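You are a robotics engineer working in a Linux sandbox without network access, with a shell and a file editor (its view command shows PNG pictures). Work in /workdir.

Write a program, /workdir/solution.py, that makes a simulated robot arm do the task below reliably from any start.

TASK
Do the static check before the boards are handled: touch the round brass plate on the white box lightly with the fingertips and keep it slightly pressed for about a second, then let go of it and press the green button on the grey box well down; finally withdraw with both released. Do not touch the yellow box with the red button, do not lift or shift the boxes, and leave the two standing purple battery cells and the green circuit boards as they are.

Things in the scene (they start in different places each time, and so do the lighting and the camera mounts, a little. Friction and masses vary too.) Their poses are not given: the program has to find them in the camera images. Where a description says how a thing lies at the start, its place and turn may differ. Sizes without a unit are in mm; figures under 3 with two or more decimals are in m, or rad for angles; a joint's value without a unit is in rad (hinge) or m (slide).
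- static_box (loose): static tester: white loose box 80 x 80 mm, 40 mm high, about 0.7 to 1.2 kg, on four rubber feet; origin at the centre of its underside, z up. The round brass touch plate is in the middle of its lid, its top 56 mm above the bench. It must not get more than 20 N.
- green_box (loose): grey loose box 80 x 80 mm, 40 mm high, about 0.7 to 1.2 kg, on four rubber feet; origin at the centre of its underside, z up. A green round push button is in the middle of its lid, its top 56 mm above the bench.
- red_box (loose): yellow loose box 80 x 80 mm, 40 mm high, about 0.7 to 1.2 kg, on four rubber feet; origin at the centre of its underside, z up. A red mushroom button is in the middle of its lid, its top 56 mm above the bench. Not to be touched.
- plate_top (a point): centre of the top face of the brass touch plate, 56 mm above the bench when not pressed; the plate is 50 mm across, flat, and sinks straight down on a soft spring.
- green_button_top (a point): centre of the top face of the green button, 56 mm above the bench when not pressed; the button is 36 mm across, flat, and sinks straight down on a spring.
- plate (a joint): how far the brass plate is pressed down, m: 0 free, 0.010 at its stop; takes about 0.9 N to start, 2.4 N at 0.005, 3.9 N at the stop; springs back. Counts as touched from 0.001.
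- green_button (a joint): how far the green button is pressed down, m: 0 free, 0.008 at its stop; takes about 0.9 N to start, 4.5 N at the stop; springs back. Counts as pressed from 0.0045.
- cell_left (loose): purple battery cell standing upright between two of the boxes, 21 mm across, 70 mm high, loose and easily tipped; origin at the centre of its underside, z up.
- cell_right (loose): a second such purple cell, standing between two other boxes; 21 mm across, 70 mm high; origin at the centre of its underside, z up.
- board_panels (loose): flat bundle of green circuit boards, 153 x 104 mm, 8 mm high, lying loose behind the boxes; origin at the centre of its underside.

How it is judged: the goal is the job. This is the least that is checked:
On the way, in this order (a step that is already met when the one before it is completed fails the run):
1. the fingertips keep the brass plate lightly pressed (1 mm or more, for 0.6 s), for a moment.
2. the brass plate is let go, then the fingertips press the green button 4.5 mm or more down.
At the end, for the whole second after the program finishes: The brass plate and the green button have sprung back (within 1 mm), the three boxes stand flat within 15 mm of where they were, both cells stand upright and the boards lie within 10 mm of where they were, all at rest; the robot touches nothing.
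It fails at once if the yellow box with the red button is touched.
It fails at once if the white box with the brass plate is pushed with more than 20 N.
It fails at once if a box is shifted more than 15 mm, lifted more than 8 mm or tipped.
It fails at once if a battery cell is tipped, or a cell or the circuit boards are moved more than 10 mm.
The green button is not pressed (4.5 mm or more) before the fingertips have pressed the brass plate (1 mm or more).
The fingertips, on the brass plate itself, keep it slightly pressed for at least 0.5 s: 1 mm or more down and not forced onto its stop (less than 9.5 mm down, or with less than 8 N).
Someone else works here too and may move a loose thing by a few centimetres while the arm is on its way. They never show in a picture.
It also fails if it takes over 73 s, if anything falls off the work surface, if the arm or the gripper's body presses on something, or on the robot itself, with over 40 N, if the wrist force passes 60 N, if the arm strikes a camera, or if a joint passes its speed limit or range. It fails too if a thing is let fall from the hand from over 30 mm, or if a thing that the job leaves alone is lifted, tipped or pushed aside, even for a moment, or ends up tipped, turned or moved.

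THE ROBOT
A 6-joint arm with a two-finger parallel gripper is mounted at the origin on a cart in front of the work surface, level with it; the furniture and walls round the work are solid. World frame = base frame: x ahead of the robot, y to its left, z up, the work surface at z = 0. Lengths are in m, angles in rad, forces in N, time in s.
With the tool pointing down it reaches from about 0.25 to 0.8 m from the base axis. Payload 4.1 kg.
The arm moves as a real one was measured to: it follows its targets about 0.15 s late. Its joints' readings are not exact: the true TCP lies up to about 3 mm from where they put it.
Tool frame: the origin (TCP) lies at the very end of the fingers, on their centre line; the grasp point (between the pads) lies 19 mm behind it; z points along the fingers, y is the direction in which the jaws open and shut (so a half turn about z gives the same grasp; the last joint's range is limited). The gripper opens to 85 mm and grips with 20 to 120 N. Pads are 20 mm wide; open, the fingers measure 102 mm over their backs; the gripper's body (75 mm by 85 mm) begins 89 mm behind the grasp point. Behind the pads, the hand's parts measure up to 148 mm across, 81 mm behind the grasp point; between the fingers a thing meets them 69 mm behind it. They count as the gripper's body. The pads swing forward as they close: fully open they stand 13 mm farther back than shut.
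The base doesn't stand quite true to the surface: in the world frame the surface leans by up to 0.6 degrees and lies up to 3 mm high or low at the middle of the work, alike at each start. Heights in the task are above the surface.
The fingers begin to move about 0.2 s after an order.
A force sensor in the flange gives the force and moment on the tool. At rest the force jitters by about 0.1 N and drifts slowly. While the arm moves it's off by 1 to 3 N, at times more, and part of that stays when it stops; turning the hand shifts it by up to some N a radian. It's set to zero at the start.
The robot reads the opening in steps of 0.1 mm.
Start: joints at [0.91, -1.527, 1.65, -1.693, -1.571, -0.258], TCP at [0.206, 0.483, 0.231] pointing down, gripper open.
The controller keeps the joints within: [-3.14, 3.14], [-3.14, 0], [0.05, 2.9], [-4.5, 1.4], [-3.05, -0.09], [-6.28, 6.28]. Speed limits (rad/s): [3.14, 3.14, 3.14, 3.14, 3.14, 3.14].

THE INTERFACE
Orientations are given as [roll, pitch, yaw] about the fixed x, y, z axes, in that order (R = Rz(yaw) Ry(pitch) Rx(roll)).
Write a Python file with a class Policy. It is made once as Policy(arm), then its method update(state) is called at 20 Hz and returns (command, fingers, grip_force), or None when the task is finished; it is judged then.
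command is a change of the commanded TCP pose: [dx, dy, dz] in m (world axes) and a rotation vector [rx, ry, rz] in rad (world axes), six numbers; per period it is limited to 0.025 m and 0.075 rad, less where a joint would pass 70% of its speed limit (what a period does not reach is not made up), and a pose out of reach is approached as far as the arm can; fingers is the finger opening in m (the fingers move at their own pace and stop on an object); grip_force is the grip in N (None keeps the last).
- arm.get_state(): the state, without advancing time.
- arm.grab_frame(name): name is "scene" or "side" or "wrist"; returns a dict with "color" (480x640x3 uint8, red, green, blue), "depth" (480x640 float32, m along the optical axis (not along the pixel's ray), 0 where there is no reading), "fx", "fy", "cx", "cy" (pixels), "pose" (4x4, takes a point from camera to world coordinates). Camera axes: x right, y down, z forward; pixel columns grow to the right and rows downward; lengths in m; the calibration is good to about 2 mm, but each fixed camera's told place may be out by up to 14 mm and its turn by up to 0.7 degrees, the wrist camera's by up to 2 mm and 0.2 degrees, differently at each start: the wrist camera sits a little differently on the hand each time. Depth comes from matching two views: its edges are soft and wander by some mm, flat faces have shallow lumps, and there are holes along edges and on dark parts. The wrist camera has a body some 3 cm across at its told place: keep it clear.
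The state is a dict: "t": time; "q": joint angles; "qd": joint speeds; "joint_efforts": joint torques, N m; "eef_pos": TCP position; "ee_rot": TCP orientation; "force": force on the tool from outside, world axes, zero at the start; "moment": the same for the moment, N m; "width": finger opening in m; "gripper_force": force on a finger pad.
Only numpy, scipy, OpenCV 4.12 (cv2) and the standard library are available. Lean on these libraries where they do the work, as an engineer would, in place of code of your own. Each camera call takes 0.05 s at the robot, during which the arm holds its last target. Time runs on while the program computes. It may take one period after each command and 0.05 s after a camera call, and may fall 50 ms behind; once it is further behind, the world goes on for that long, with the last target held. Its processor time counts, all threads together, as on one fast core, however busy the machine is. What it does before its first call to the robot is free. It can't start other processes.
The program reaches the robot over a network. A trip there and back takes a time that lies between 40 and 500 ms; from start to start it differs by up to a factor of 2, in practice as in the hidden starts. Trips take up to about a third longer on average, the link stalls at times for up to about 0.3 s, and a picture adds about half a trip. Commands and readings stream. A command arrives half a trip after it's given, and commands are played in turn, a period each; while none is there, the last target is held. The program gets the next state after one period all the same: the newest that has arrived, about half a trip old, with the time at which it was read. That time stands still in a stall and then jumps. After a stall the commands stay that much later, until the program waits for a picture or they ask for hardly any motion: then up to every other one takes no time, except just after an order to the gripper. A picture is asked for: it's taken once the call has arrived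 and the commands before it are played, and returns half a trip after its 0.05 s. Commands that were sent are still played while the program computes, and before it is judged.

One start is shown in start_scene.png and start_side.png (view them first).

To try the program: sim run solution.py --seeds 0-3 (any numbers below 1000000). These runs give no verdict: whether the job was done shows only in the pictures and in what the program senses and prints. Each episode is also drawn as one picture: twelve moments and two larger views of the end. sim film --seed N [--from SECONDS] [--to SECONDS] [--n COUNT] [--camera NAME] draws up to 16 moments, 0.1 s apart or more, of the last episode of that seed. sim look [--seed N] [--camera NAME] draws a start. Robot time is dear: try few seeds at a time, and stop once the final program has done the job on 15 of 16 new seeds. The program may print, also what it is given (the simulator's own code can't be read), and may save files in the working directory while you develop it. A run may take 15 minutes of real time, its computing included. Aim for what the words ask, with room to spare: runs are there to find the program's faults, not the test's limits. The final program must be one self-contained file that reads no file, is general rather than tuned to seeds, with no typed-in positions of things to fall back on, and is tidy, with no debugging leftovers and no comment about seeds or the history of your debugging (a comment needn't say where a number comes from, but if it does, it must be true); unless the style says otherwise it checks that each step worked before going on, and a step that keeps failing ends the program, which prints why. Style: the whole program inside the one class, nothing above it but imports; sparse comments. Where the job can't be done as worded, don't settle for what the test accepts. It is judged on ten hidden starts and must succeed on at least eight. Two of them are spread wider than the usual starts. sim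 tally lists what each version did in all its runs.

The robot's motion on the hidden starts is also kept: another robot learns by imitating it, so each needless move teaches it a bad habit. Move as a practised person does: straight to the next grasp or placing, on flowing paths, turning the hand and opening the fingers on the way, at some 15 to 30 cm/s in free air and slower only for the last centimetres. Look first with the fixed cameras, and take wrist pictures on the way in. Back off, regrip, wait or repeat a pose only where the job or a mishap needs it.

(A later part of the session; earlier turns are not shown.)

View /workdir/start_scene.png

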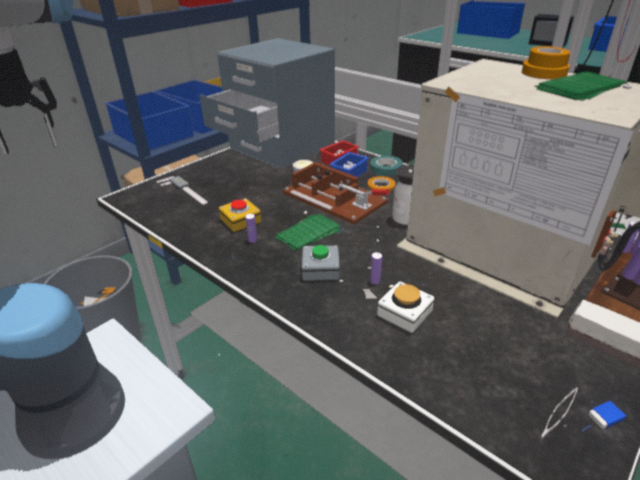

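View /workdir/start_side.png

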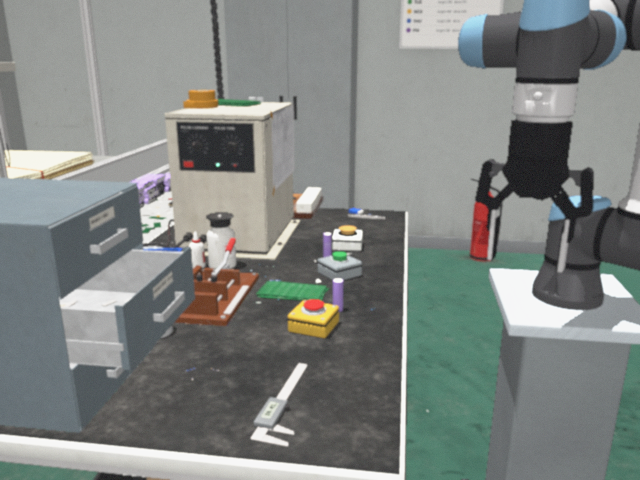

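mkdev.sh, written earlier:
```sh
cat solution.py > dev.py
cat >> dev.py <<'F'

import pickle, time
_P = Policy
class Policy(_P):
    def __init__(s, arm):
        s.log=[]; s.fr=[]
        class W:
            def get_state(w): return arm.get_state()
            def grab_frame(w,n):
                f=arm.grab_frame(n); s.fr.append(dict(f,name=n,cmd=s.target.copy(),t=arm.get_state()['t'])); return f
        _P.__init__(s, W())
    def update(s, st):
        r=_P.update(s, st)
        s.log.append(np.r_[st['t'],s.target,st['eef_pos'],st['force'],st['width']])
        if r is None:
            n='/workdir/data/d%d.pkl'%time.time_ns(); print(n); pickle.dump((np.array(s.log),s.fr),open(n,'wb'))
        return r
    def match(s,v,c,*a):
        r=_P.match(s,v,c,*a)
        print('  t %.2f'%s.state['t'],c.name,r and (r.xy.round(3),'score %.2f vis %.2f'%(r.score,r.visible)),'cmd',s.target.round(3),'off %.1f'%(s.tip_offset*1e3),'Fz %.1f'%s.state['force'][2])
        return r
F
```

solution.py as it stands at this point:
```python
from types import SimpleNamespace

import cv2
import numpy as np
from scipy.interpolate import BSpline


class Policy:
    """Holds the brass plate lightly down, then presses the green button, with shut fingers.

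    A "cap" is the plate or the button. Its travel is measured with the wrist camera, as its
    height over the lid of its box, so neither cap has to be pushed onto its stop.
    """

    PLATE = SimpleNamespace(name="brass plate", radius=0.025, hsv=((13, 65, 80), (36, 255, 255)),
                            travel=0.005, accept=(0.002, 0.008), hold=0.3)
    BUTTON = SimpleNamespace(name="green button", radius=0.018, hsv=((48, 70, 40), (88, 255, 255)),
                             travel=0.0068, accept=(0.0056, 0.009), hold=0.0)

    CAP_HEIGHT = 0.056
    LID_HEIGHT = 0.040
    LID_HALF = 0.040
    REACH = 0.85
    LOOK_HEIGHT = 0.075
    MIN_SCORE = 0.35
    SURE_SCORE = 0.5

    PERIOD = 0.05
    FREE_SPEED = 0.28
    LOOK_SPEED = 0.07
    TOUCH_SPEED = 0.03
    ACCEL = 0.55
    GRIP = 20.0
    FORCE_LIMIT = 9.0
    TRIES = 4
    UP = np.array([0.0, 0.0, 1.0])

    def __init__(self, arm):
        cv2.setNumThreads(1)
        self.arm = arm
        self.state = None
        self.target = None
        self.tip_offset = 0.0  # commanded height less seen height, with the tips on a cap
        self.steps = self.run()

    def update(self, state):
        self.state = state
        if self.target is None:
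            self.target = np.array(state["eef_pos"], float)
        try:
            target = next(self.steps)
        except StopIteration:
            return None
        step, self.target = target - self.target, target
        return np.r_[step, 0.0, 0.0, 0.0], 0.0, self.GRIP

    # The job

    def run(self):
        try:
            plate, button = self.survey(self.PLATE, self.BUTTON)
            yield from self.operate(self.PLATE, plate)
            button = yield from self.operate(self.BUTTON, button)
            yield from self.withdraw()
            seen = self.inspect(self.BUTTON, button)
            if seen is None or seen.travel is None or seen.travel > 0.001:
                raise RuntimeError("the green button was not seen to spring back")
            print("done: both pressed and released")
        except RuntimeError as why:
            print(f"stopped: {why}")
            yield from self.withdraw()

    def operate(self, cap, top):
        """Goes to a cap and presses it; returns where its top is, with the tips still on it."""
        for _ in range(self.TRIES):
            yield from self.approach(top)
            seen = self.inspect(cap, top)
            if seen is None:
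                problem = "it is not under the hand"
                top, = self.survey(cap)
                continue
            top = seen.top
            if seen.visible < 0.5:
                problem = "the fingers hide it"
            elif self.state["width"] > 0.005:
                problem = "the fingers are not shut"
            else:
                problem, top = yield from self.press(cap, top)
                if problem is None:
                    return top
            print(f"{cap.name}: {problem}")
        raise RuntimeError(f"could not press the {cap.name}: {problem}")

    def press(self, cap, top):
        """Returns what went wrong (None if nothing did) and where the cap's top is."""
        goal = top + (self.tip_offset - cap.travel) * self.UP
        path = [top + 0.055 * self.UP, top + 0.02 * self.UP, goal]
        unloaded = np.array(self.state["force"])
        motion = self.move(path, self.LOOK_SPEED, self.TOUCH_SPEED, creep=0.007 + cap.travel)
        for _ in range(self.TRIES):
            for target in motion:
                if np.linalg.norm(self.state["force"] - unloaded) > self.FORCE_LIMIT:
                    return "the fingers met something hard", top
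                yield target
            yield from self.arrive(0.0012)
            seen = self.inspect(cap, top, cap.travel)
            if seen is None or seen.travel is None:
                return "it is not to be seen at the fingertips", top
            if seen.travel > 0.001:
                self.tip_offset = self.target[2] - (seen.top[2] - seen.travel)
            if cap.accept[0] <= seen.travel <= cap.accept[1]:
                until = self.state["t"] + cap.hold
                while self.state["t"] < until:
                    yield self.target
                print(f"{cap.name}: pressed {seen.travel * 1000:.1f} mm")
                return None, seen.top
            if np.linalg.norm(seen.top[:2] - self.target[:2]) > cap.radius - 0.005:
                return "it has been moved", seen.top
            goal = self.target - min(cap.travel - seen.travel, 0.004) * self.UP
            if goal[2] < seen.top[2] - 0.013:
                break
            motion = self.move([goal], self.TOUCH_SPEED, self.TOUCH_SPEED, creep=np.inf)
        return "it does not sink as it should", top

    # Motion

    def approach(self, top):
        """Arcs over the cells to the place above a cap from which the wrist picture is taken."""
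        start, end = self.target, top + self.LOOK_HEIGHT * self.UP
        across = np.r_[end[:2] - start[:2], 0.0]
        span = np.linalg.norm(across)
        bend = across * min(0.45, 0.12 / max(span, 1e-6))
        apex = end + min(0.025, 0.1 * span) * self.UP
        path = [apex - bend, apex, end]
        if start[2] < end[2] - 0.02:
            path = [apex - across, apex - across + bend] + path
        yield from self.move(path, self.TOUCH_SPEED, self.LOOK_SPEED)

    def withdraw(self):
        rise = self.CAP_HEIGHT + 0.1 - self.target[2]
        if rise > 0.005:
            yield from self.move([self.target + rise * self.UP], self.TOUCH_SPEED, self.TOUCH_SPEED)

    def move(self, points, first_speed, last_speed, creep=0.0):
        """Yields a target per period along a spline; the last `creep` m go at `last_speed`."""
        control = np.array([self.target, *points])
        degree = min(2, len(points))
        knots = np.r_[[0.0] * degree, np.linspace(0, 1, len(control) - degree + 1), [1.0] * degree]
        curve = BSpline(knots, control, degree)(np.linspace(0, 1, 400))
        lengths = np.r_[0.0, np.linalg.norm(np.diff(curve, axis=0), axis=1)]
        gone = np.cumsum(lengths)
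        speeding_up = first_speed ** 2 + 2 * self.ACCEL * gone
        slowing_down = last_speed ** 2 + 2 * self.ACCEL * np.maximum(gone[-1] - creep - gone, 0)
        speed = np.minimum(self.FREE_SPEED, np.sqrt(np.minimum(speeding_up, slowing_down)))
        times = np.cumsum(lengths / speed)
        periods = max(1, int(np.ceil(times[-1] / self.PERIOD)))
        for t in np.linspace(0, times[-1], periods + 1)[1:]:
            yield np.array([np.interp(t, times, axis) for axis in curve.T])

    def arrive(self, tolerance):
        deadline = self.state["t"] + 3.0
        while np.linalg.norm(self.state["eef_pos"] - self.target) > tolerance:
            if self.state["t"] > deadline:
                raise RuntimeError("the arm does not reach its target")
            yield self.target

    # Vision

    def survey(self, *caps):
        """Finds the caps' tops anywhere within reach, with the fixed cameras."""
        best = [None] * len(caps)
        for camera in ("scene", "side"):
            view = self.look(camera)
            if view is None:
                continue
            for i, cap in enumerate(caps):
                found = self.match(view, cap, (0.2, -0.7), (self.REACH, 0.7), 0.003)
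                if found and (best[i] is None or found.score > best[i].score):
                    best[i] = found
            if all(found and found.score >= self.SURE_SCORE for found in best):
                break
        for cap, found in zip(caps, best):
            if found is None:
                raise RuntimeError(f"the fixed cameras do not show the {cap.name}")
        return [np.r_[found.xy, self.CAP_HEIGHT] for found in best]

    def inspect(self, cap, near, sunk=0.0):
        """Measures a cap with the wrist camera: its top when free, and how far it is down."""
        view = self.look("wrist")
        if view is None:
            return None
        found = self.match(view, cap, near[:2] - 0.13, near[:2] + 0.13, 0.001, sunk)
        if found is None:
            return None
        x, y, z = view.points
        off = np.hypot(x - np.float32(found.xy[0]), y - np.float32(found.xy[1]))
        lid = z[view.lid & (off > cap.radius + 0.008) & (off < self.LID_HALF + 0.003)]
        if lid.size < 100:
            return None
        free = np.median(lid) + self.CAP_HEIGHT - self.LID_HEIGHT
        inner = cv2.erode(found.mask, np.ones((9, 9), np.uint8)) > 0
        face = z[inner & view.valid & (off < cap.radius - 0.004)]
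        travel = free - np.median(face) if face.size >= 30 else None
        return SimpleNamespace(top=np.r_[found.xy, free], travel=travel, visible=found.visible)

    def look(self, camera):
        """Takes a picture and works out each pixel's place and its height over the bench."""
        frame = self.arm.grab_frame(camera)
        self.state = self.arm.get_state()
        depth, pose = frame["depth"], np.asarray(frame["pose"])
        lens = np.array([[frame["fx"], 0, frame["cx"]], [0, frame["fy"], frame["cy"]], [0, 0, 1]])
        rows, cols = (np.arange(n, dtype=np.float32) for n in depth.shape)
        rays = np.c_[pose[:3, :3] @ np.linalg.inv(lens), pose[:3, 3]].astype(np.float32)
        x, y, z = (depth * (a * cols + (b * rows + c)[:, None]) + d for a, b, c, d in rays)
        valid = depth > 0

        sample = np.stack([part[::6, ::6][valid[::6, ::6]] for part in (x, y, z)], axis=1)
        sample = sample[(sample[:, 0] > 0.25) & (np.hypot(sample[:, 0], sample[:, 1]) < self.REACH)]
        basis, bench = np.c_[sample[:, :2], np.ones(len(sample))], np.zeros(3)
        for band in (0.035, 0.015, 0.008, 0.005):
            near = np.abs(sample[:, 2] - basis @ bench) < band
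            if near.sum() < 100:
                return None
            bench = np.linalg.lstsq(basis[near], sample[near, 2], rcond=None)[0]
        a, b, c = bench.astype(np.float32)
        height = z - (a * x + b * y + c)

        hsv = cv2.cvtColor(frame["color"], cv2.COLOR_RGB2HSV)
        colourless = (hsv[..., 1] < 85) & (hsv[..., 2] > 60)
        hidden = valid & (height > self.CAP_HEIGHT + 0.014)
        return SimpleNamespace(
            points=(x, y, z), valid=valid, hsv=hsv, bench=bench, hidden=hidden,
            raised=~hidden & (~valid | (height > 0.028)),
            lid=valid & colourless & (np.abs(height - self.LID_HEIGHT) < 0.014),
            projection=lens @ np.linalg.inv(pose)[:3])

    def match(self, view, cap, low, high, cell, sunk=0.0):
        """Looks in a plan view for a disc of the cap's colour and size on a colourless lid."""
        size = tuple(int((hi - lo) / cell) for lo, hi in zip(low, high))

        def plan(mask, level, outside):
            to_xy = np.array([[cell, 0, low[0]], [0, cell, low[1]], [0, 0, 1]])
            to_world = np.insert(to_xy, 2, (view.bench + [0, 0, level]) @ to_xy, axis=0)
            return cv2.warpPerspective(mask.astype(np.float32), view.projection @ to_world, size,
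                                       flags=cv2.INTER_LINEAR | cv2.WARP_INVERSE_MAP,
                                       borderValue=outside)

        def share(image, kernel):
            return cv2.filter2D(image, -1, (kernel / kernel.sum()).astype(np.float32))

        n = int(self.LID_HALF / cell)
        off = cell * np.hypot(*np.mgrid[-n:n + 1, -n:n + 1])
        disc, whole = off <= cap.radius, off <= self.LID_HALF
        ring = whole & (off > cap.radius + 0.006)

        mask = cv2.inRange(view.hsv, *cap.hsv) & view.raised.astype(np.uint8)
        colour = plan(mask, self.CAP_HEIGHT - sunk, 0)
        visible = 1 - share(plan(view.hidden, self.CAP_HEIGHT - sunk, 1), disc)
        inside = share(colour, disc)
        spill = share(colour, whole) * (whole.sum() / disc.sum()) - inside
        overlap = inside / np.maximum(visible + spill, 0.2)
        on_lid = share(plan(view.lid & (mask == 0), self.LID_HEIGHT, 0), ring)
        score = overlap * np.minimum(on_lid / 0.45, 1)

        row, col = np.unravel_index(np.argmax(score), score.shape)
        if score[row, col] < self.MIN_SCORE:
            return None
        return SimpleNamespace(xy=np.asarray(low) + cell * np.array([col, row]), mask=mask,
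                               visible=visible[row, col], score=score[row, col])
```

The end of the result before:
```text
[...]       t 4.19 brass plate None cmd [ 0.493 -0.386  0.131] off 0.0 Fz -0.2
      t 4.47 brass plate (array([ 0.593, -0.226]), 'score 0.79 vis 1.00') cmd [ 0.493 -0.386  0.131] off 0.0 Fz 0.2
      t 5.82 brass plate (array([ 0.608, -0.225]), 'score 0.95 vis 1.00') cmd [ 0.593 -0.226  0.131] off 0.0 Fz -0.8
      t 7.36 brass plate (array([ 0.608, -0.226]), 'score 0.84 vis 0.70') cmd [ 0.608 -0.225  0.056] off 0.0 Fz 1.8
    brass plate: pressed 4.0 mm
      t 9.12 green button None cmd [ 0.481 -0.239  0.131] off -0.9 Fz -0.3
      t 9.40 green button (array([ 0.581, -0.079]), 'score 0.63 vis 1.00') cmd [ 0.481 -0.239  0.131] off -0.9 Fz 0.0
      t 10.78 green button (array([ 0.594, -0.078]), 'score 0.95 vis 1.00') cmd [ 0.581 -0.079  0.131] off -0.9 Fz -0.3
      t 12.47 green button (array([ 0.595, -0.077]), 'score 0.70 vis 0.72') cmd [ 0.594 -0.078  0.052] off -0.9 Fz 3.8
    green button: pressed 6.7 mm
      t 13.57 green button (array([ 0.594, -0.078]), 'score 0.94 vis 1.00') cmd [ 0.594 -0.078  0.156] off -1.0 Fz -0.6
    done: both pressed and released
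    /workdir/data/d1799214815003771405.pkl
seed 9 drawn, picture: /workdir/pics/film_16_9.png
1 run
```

```bash
cd /workdir; python3 - <<'E'
s=open('solution.py').read()
s=s.replace("""                return "it is not to be seen at the fingertips", top
""","""                return "it is not to be seen at the fingertips", seen.top if seen else top
""")
s=s.replace("""    PLATE = SimpleNamespace(""","""    # hold: seconds to stay on after the picture that confirms the press
    PLATE = SimpleNamespace(""")
open('solution.py','w').write(s)
E
sim run solution.py --seeds 100-107 | grep -v drawn
```

```text
seed 100: ran (10.99 s, 0.06 s of it while the program computed)
  peaks (forces smoothed over 0.04 s; joint_speed as a share of its limit): {'wrist_N': 3.76, 'joint_speed': 0.2}
  printed:
    brass plate: pressed 4.6 mm
    green button: pressed 6.5 mm
    done: both pressed and released
seed 101: ran (12.09 s, 0.06 s of it while the program computed)
  peaks (forces smoothed over 0.04 s; joint_speed as a share of its limit): {'wrist_N': 3.95, 'joint_speed': 0.22}
  printed:
    brass plate: pressed 4.4 mm
    green button: pressed 7.0 mm
    done: both pressed and released
seed 102: ran (10.84 s)
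  peaks (forces smoothed over 0.04 s; joint_speed as a share of its limit): {'wrist_N': 4.05, 'joint_speed': 0.18}
  printed:
    brass plate: pressed 7.3 mm
    green button: pressed 7.0 mm
    done: both pressed and released
seed 103: ran (12.84 s, 0.05 s of it while the program computed)
  peaks (forces smoothed over 0.04 s; joint_speed as a share of its limit): {'wrist_N': 4.0, 'joint_speed': 0.21}
  printed:
    brass plate: pressed 4.6 mm
    green button: pressed 6.7 mm
    done: both pressed and released
seed 104: ran (11.26 s)
  peaks (forces smoothed over 0.04 s; joint_speed as a share of its limit): {'wrist_N': 4.1, 'joint_speed': 0.18}
  printed:
    brass plate: pressed 5.5 mm
    green button: pressed 7.1 mm
    done: both pressed and released
seed 105: ran (12.6 s)
  peaks (forces smoothed over 0.04 s; joint_speed as a share of its limit): {'wrist_N': 4.15, 'joint_speed': 0.23}
  printed:
    brass plate: pressed 5.5 mm
    green button: pressed 7.1 mm
    done: both pressed and released
seed 106: ran (13.04 s, 0.09 s of it while the program computed)
  peaks (forces smoothed over 0.04 s; joint_speed as a share of its limit): {'wrist_N': 3.97, 'joint_speed': 0.22}
  printed:
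    brass plate: pressed 4.1 mm
    green button: pressed 6.6 mm
    done: both pressed and released
seed 107: ran (10.63 s)
  peaks (forces smoothed over 0.04 s; joint_speed as a share of its limit): {'wrist_N': 3.85, 'joint_speed': 0.19}
  printed:
    brass plate: pressed 5.4 mm
    green button: pressed 6.6 mm
    done: both pressed and released
8 run
```

```bash
cd /workdir; sim run solution.py --seeds 108-115 | grep -v drawn; sim tally; ls pics | tail -20; sim film --seed 102 --from 3 --to 9 --n 12 --camera wrist
```

```text
seed 108: ran (13.09 s)
  peaks (forces smoothed over 0.04 s; joint_speed as a share of its limit): {'wrist_N': 3.85, 'joint_speed': 0.27}
  printed:
    brass plate: pressed 4.9 mm
    green button: pressed 6.5 mm
    done: both pressed and released
seed 109: ran (11.56 s)
  peaks (forces smoothed over 0.04 s; joint_speed as a share of its limit): {'wrist_N': 3.92, 'joint_speed': 0.17}
  printed:
    brass plate: pressed 5.0 mm
    green button: pressed 6.9 mm
    done: both pressed and released
seed 110: ran (12.4 s, 0.1 s of it while the program computed)
  peaks (forces smoothed over 0.04 s; joint_speed as a share of its limit): {'wrist_N': 4.15, 'joint_speed': 0.26}
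  printed:
    brass plate: pressed 4.5 mm
    green button: pressed 7.0 mm
    done: both pressed and released
seed 111: ran (13.03 s, 0.05 s of it while the program computed)
  peaks (forces smoothed over 0.04 s; joint_speed as a share of its limit): {'wrist_N': 4.17, 'joint_speed': 0.26}
  printed:
    brass plate: pressed 6.1 mm
    green button: pressed 7.3 mm
    done: both pressed and released
seed 112: ran (12.68 s)
  peaks (forces smoothed over 0.04 s; joint_speed as a share of its limit): {'wrist_N': 4.22, 'joint_speed': 0.22}
  printed:
    brass plate: pressed 5.6 mm
    green button: pressed 7.2 mm
    done: both pressed and released
seed 113: ran (12.59 s, 0.08 s of it while the program computed)
  peaks (forces smoothed over 0.04 s; joint_speed as a share of its limit): {'wrist_N': 3.67, 'joint_speed': 0.26}
  printed:
    brass plate: pressed 3.4 mm
    green button: pressed 6.3 mm
    done: both pressed and released
seed 114: ran (10.63 s, 0.07 s of it while the program computed)
  peaks (forces smoothed over 0.04 s; joint_speed as a share of its limit): {'wrist_N': 4.0, 'joint_speed': 0.23}
  printed:
    brass plate: pressed 6.3 mm
    green button: pressed 6.8 mm
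    done: both pressed and released
seed 115: ran (12.99 s)
  peaks (forces smoothed over 0.04 s; joint_speed as a share of its limit): {'wrist_N': 4.17, 'joint_speed': 0.24}
  printed:
    brass plate: pressed 5.2 mm
    green button: pressed 7.3 mm
    done: both pressed and released
8 run
version 1, probe.py: 6 runs, on seeds 0-5; peak wrist force 0 N, highest fall 0 mm, largest shift of a thing to be left alone 0 mm
version 2, probe2.py: 3 runs, on seeds 0-2; peak wrist force 24 N, highest fall 0 mm, largest shift of a thing to be left alone 0 mm
version 3, dev.py: 4 runs, on seeds 3-6; peak wrist force 4 N, highest fall 0 mm, largest shift of a thing to be left alone 0 mm
version 4, injA.py: 1 runs, on seeds 7; peak wrist force 4 N, highest fall 0 mm, largest shift of a thing to be left alone 0 mm
version 5, injB.py: 1 runs, on seeds 8; peak wrist force 4 N, highest fall 0 mm, largest shift of a thing to be left alone 0 mm
version 6, injC.py: 1 runs, on seeds 9; peak wrist force 4 N, highest fall 0 mm, largest shift of a thing to be left alone 0 mm
version 7, solution.py as it stands: 16 runs, on seeds 100-115; peak wrist force 4 N, highest fall 0 mm, largest shift of a thing to be left alone 0 mm
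film_16_9.png
film_24_100.png
film_24_101.png
film_24_102.png
film_24_103.png
film_24_104.png
film_24_105.png
film_24_106.png
film_24_107.png
film_32_108.png
film_32_109.png
film_32_110.png
film_32_111.png
film_32_112.png
film_32_113.png
film_32_114.png
film_32_115.png
film_9_0.png
film_9_1.png
film_9_2.png
picture: /workdir/pics/part_0_102.png
```

View /workdir/pics/part_0_102.png

```bash
cd /workdir; python3 -c "
import cv2,glob,numpy as np
fs=sorted(glob.glob('pics/film_24_*')+glob.glob('pics/film_32_*'))
im=[cv2.resize(cv2.imread(f)[675:,600:],(480,360)) for f in fs]
cv2.imwrite('a.png',np.vstack([np.hstack(im[i:i+4]) for i in range(0,16,4)]))"; mkdir -p dev; mv probe*.py v*.py off*.py inj*.py dev.py tr.py mkdev.sh b.png c.png dev/; cat solution.py
```

View /workdir/a.png

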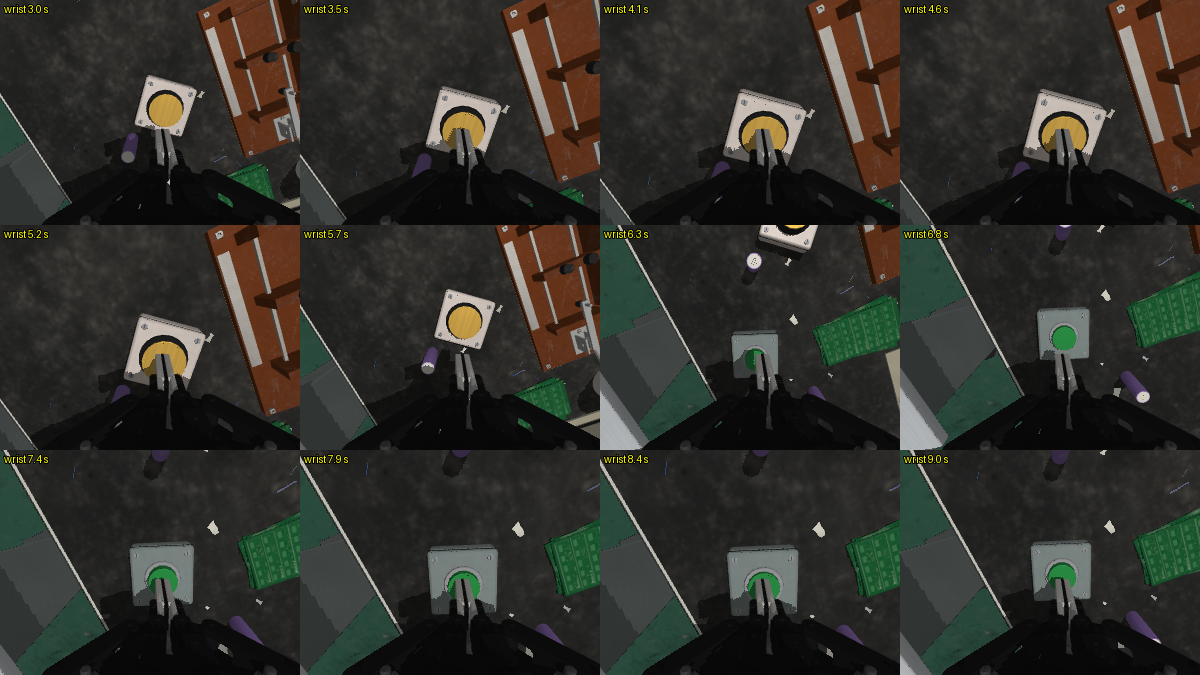

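```text
from types import SimpleNamespace

import cv2
import numpy as np
from scipy.interpolate import BSpline


class Policy:
    """Holds the brass plate lightly down, then presses the green button, with shut fingers.

    A "cap" is the plate or the button. Its travel is measured with the wrist camera, as its
    height over the lid of its box, so neither cap has to be pushed onto its stop.
    """

    # hold: seconds to stay on after the picture that confirms the press
    PLATE = SimpleNamespace(name="brass plate", radius=0.025, hsv=((13, 65, 80), (36, 255, 255)),
                            travel=0.005, accept=(0.002, 0.008), hold=0.3)
    BUTTON = SimpleNamespace(name="green button", radius=0.018, hsv=((48, 70, 40), (88, 255, 255)),
                             travel=0.0068, accept=(0.0056, 0.009), hold=0.0)

    CAP_HEIGHT = 0.056
    LID_HEIGHT = 0.040
    LID_HALF = 0.040
    REACH = 0.85
    LOOK_HEIGHT = 0.075
    MIN_SCORE = 0.35
    SURE_SCORE = 0.5

    PERIOD = 0.05
    FREE_SPEED = 0.28
    LOOK_SPEED = 0.07
    TOUCH_SPEED = 0.03
    ACCEL = 0.55
    GRIP = 20.0
    FORCE_LIMIT = 9.0
    TRIES = 4
    UP = np.array([0.0, 0.0, 1.0])

    def __init__(self, arm):
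        cv2.setNumThreads(1)
        self.arm = arm
        self.state = None
        self.target = None
        self.tip_offset = 0.0  # commanded height less seen height, with the tips on a cap
        self.steps = self.run()

    def update(self, state):
        self.state = state
        if self.target is None:
            self.target = np.array(state["eef_pos"], float)
        try:
            target = next(self.steps)
        except StopIteration:
            return None
        step, self.target = target - self.target, target
        return np.r_[step, 0.0, 0.0, 0.0], 0.0, self.GRIP

    # The job

    def run(self):
        try:
            plate, button = self.survey(self.PLATE, self.BUTTON)
            yield from self.operate(self.PLATE, plate)
            button = yield from self.operate(self.BUTTON, button)
            yield from self.withdraw()
            seen = self.inspect(self.BUTTON, button)
            if seen is None or seen.travel is None or seen.travel > 0.001:
                raise RuntimeError("the green button was not seen to spring back")
            print("done: both pressed and released")
        except RuntimeError as why:
            print(f"stopped: {why}")
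            yield from self.withdraw()

    def operate(self, cap, top):
        """Goes to a cap and presses it; returns where its top is, with the tips still on it."""
        for _ in range(self.TRIES):
            yield from self.approach(top)
            seen = self.inspect(cap, top)
            if seen is None:
                problem = "it is not under the hand"
                top, = self.survey(cap)
                continue
            top = seen.top
            if seen.visible < 0.5:
                problem = "the fingers hide it"
            elif self.state["width"] > 0.005:
                problem = "the fingers are not shut"
            else:
                problem, top = yield from self.press(cap, top)
                if problem is None:
                    return top
            print(f"{cap.name}: {problem}")
        raise RuntimeError(f"could not press the {cap.name}: {problem}")

    def press(self, cap, top):
        """Returns what went wrong (None if nothing did) and where the cap's top is."""
        goal = top + (self.tip_offset - cap.travel) * self.UP
        path = [top + 0.055 * self.UP, top + 0.02 * self.UP, goal]
        unloaded = np.array(self.state["force"])
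        motion = self.move(path, self.LOOK_SPEED, self.TOUCH_SPEED, creep=0.007 + cap.travel)
        for _ in range(self.TRIES):
            for target in motion:
                if np.linalg.norm(self.state["force"] - unloaded) > self.FORCE_LIMIT:
                    return "the fingers met something hard", top
                yield target
            yield from self.arrive(0.0012)
            seen = self.inspect(cap, top, cap.travel)
            if seen is None or seen.travel is None:
                return "it is not to be seen at the fingertips", seen.top if seen else top
            if seen.travel > 0.001:
                self.tip_offset = self.target[2] - (seen.top[2] - seen.travel)
            if cap.accept[0] <= seen.travel <= cap.accept[1]:
                until = self.state["t"] + cap.hold
                while self.state["t"] < until:
                    yield self.target
                print(f"{cap.name}: pressed {seen.travel * 1000:.1f} mm")
                return None, seen.top
            if np.linalg.norm(seen.top[:2] - self.target[:2]) > cap.radius - 0.005:
                return "it has been moved", seen.top
            goal = self.target - min(cap.travel - seen.travel, 0.004) * self.UP
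            if goal[2] < seen.top[2] - 0.013:
                break
            motion = self.move([goal], self.TOUCH_SPEED, self.TOUCH_SPEED, creep=np.inf)
        return "it does not sink as it should", top

    # Motion

    def approach(self, top):
        """Arcs over the cells to the place above a cap from which the wrist picture is taken."""
        start, end = self.target, top + self.LOOK_HEIGHT * self.UP
        across = np.r_[end[:2] - start[:2], 0.0]
        span = np.linalg.norm(across)
        bend = across * min(0.45, 0.12 / max(span, 1e-6))
        apex = end + min(0.025, 0.1 * span) * self.UP
        path = [apex - bend, apex, end]
        if start[2] < end[2] - 0.02:
            path = [apex - across, apex - across + bend] + path
        yield from self.move(path, self.TOUCH_SPEED, self.LOOK_SPEED)

    def withdraw(self):
        rise = self.CAP_HEIGHT + 0.1 - self.target[2]
        if rise > 0.005:
            yield from self.move([self.target + rise * self.UP], self.TOUCH_SPEED, self.TOUCH_SPEED)

    def move(self, points, first_speed, last_speed, creep=0.0):
        """Yields a target per period along a spline; the last `creep` m go at `last_speed`."""
        control = np.array([self.target, *points])
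        degree = min(2, len(points))
        knots = np.r_[[0.0] * degree, np.linspace(0, 1, len(control) - degree + 1), [1.0] * degree]
        curve = BSpline(knots, control, degree)(np.linspace(0, 1, 400))
        lengths = np.r_[0.0, np.linalg.norm(np.diff(curve, axis=0), axis=1)]
        gone = np.cumsum(lengths)
        speeding_up = first_speed ** 2 + 2 * self.ACCEL * gone
        slowing_down = last_speed ** 2 + 2 * self.ACCEL * np.maximum(gone[-1] - creep - gone, 0)
        speed = np.minimum(self.FREE_SPEED, np.sqrt(np.minimum(speeding_up, slowing_down)))
        times = np.cumsum(lengths / speed)
        periods = max(1, int(np.ceil(times[-1] / self.PERIOD)))
        for t in np.linspace(0, times[-1], periods + 1)[1:]:
            yield np.array([np.interp(t, times, axis) for axis in curve.T])

    def arrive(self, tolerance):
        deadline = self.state["t"] + 3.0
        while np.linalg.norm(self.state["eef_pos"] - self.target) > tolerance:
            if self.state["t"] > deadline:
                raise RuntimeError("the arm does not reach its target")
            yield self.target

    # Vision

    def survey(self, *caps):
        """Finds the caps' tops anywhere within reach, with the fixed cameras."""
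        best = [None] * len(caps)
        for camera in ("scene", "side"):
            view = self.look(camera)
            if view is None:
                continue
            for i, cap in enumerate(caps):
                found = self.match(view, cap, (0.2, -0.7), (self.REACH, 0.7), 0.003)
                if found and (best[i] is None or found.score > best[i].score):
                    best[i] = found
            if all(found and found.score >= self.SURE_SCORE for found in best):
                break
        for cap, found in zip(caps, best):
            if found is None:
                raise RuntimeError(f"the fixed cameras do not show the {cap.name}")
        return [np.r_[found.xy, self.CAP_HEIGHT] for found in best]

    def inspect(self, cap, near, sunk=0.0):
        """Measures a cap with the wrist camera: its top when free, and how far it is down."""
        view = self.look("wrist")
        if view is None:
            return None
        found = self.match(view, cap, near[:2] - 0.13, near[:2] + 0.13, 0.001, sunk)
        if found is None:
            return None
        x, y, z = view.points
        off = np.hypot(x - np.float32(found.xy[0]), y - np.float32(found.xy[1]))
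        lid = z[view.lid & (off > cap.radius + 0.008) & (off < self.LID_HALF + 0.003)]
        if lid.size < 100:
            return None
        free = np.median(lid) + self.CAP_HEIGHT - self.LID_HEIGHT
        inner = cv2.erode(found.mask, np.ones((9, 9), np.uint8)) > 0
        face = z[inner & view.valid & (off < cap.radius - 0.004)]
        travel = free - np.median(face) if face.size >= 30 else None
        return SimpleNamespace(top=np.r_[found.xy, free], travel=travel, visible=found.visible)

    def look(self, camera):
        """Takes a picture and works out each pixel's place and its height over the bench."""
        frame = self.arm.grab_frame(camera)
        self.state = self.arm.get_state()
        depth, pose = frame["depth"], np.asarray(frame["pose"])
        lens = np.array([[frame["fx"], 0, frame["cx"]], [0, frame["fy"], frame["cy"]], [0, 0, 1]])
        rows, cols = (np.arange(n, dtype=np.float32) for n in depth.shape)
        rays = np.c_[pose[:3, :3] @ np.linalg.inv(lens), pose[:3, 3]].astype(np.float32)
        x, y, z = (depth * (a * cols + (b * rows + c)[:, None]) + d for a, b, c, d in rays)
        valid = depth > 0

        sample = np.stack([part[::6, ::6][valid[::6, ::6]] for part in (x, y, z)], axis=1)
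        sample = sample[(sample[:, 0] > 0.25) & (np.hypot(sample[:, 0], sample[:, 1]) < self.REACH)]
        basis, bench = np.c_[sample[:, :2], np.ones(len(sample))], np.zeros(3)
        for band in (0.035, 0.015, 0.008, 0.005):
            near = np.abs(sample[:, 2] - basis @ bench) < band
            if near.sum() < 100:
                return None
            bench = np.linalg.lstsq(basis[near], sample[near, 2], rcond=None)[0]
        a, b, c = bench.astype(np.float32)
        height = z - (a * x + b * y + c)

        hsv = cv2.cvtColor(frame["color"], cv2.COLOR_RGB2HSV)
        colourless = (hsv[..., 1] < 85) & (hsv[..., 2] > 60)
        hidden = valid & (height > self.CAP_HEIGHT + 0.014)
        return SimpleNamespace(
            points=(x, y, z), valid=valid, hsv=hsv, bench=bench, hidden=hidden,
            raised=~hidden & (~valid | (height > 0.028)),
            lid=valid & colourless & (np.abs(height - self.LID_HEIGHT) < 0.014),
            projection=lens @ np.linalg.inv(pose)[:3])

    def match(self, view, cap, low, high, cell, sunk=0.0):
        """Looks in a plan view for a disc of the cap's colour and size on a colourless lid."""
        size = tuple(int((hi - lo) / cell) for lo, hi in zip(low, high))

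        def plan(mask, level, outside):
            to_xy = np.array([[cell, 0, low[0]], [0, cell, low[1]], [0, 0, 1]])
            to_world = np.insert(to_xy, 2, (view.bench + [0, 0, level]) @ to_xy, axis=0)
            return cv2.warpPerspective(mask.astype(np.float32), view.projection @ to_world, size,
                                       flags=cv2.INTER_LINEAR | cv2.WARP_INVERSE_MAP,
                                       borderValue=outside)

        def share(image, kernel):
            return cv2.filter2D(image, -1, (kernel / kernel.sum()).astype(np.float32))

        n = int(self.LID_HALF / cell)
        off = cell * np.hypot(*np.mgrid[-n:n + 1, -n:n + 1])
        disc, whole = off <= cap.radius, off <= self.LID_HALF
        ring = whole & (off > cap.radius + 0.006)

        mask = cv2.inRange(view.hsv, *cap.hsv) & view.raised.astype(np.uint8)
        colour = plan(mask, self.CAP_HEIGHT - sunk, 0)
        visible = 1 - share(plan(view.hidden, self.CAP_HEIGHT - sunk, 1), disc)
        inside = share(colour, disc)
        spill = share(colour, whole) * (whole.sum() / disc.sum()) - inside
        overlap = inside / np.maximum(visible + spill, 0.2)
        on_lid = share(plan(view.lid & (mask == 0), self.LID_HEIGHT, 0), ring)
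        score = overlap * np.minimum(on_lid / 0.45, 1)

        row, col = np.unravel_index(np.argmax(score), score.shape)
        if score[row, col] < self.MIN_SCORE:
            return None
        return SimpleNamespace(xy=np.asarray(low) + cell * np.array([col, row]), mask=mask,
                               visible=visible[row, col], score=score[row, col])
```

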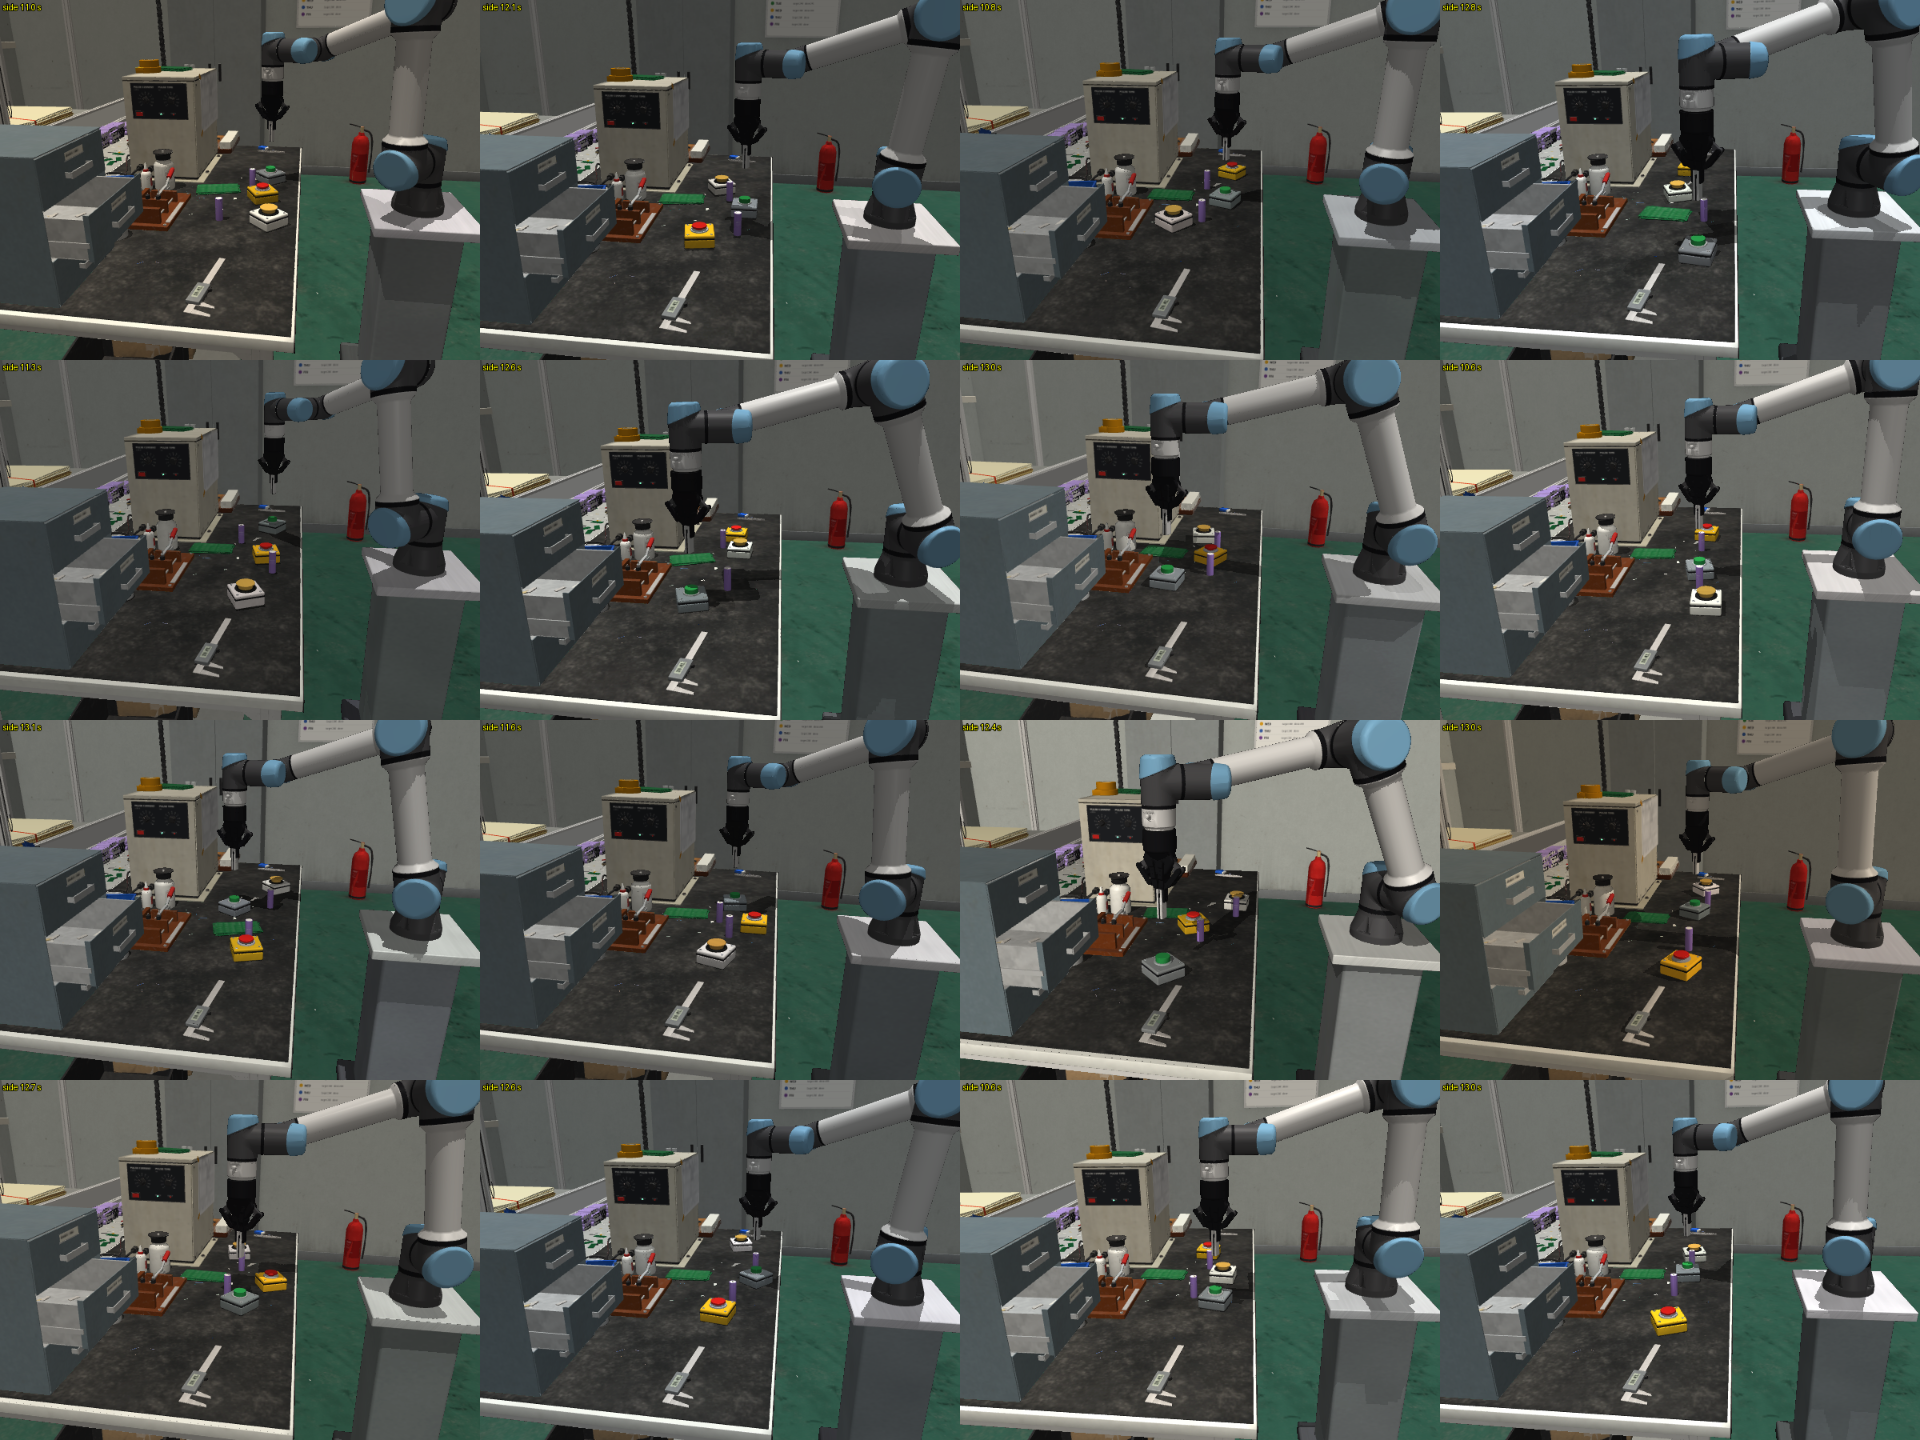

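```bash
cd /workdir; mv a.png dev/; cat > dev/off3.py <<'E'
import sys;sys.path.insert(0,'.')
import pickle,glob,numpy as np
from solution import Policy
class A:
    def grab_frame(s,n): return s.f
    def get_state(s): return {}
a=A();p=Policy(a)
F=[f for fn in sorted(glob.glob('data/d*.pkl'))[:4] for f in zip([x for x in pickle.load(open(fn,'rb'))[1] if x['name']=='wrist'],[p.PLATE]*2+[p.BUTTON]*3,[0,.005,0,.0068,0])]
ref=None
for g in [(1,1,1),(.7,)*3,(.55,)*3,(.45,)*3,(1.3,)*3,(1.1,1,.85),(.88,1,1.12)]:
    o=[]
    for f,c,s in F:
        a.f=dict(f,color=np.clip(f['color']*np.array(g),0,255).astype('u1'));r=p.inspect(c,f['cmd'],s)
        o.append(r.travel if r and r.travel is not None else np.nan)
    o=np.array(o);ref=o if ref is None else ref
    print(g,'missed',np.isnan(o).sum(),'of',len(o),'max change mm %.2f'%(np.nanmax(abs(o-ref))*1e3))
E
python3 dev/off3.py
```

```text
(1, 1, 1) missed 0 of 20 max change mm 0.00
(0.7, 0.7, 0.7) missed 0 of 20 max change mm 0.02
(0.55, 0.55, 0.55) missed 5 of 20 max change mm 0.07
(0.45, 0.45, 0.45) missed 5 of 20 max change mm 0.23
(1.3, 1.3, 1.3) missed 0 of 20 max change mm 0.09
(1.1, 1, 0.85) missed 2 of 20 max change mm 0.10
(0.88, 1, 1.12) missed 1 of 20 max change mm 1.10
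```

```bash
cd /workdir; cat > dev/off4.py <<'E'
import sys;sys.path.insert(0,'.')
import pickle,glob,numpy as np,cv2
from solution import Policy
class A:
    def grab_frame(s,n): return s.f
    def get_state(s): return {}
a=A();p=Policy(a)
for fn in sorted(glob.glob('data/[dp]*.pkl')):
  W=[x for x in pickle.load(open(fn,'rb'))[1] if x['fx']<420]
  for c in(p.PLATE,p.BUTTON):
    S=[]
    for f in W:
        a.f=f;r=p.inspect(c,f['cmd'])
        if not r or np.linalg.norm(r.top[:2]-f['cmd'][:2])>.03: continue
        v=p.look('');x,y,z=v.points;d=np.hypot(x-r.top[0],y-r.top[1])
        lid=v.hsv[v.valid&(d>c.radius+.009)&(d<.038)&(abs(z-r.top[2]+.016)<.003)];cap=v.hsv[v.valid&(d<c.radius-.004)&(z<r.top[2]+.002)&(v.hsv[...,1]>40)]
        S.append([f['color'].mean(),np.percentile(lid[:,2],25),np.percentile(lid[:,1],75),*np.percentile(cap,25,axis=0),np.percentile(cap[:,0],75)])
    S=np.array(S);print(c.name[:5],'mean %.0f lidV>=%.0f lidS<=%.0f capH %.0f-%.0f S>=%.0f V>=%.0f'%(S[:,0].mean(),S[:,1].min(),S[:,2].max(),S[:,3].min(),S[:,6].max(),S[:,4].min(),S[:,5].min()))
E
python3 dev/off4.py
```

```text
brass mean 83 lidV>=149 lidS<=20 capH 19-19 S>=136 V>=125
green mean 87 lidV>=98 lidS<=5 capH 66-67 S>=143 V>=116
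brass mean 89 lidV>=230 lidS<=17 capH 20-30 S>=92 V>=198
green mean 85 lidV>=134 lidS<=7 capH 67-70 S>=116 V>=139
brass mean 89 lidV>=161 lidS<=19 capH 19-22 S>=126 V>=156
green mean 103 lidV>=145 lidS<=14 capH 67-68 S>=121 V>=146
brass mean 97 lidV>=225 lidS<=10 capH 20-29 S>=102 V>=203
green mean 93 lidV>=169 lidS<=17 capH 67-69 S>=136 V>=179
brass mean 109 lidV>=209 lidS<=14 capH 20-21 S>=137 V>=184
green mean 97 lidV>=125 lidS<=10 capH 67-68 S>=143 V>=105
brass mean 77 lidV>=185 lidS<=37 capH 18-22 S>=148 V>=131
green mean 118 lidV>=197 lidS<=9 capH 67-68 S>=136 V>=199
brass mean 100 lidV>=216 lidS<=12 capH 19-27 S>=99 V>=187
green mean 99 lidV>=158 lidS<=14 capH 67-69 S>=122 V>=171
brass mean 97 lidV>=209 lidS<=28 capH 16-23 S>=110 V>=179
green mean 93 lidV>=113 lidS<=7 capH 65-66 S>=122 V>=130
brass mean 87 lidV>=174 lidS<=9 capH 25-26 S>=118 V>=243
green mean 96 lidV>=167 lidS<=13 capH 68-68 S>=144 V>=221
brass mean 84 lidV>=246 lidS<=2 capH 24-26 S>=124 V>=245
green mean 96 lidV>=210 lidS<=14 capH 67-68 S>=145 V>=209
```

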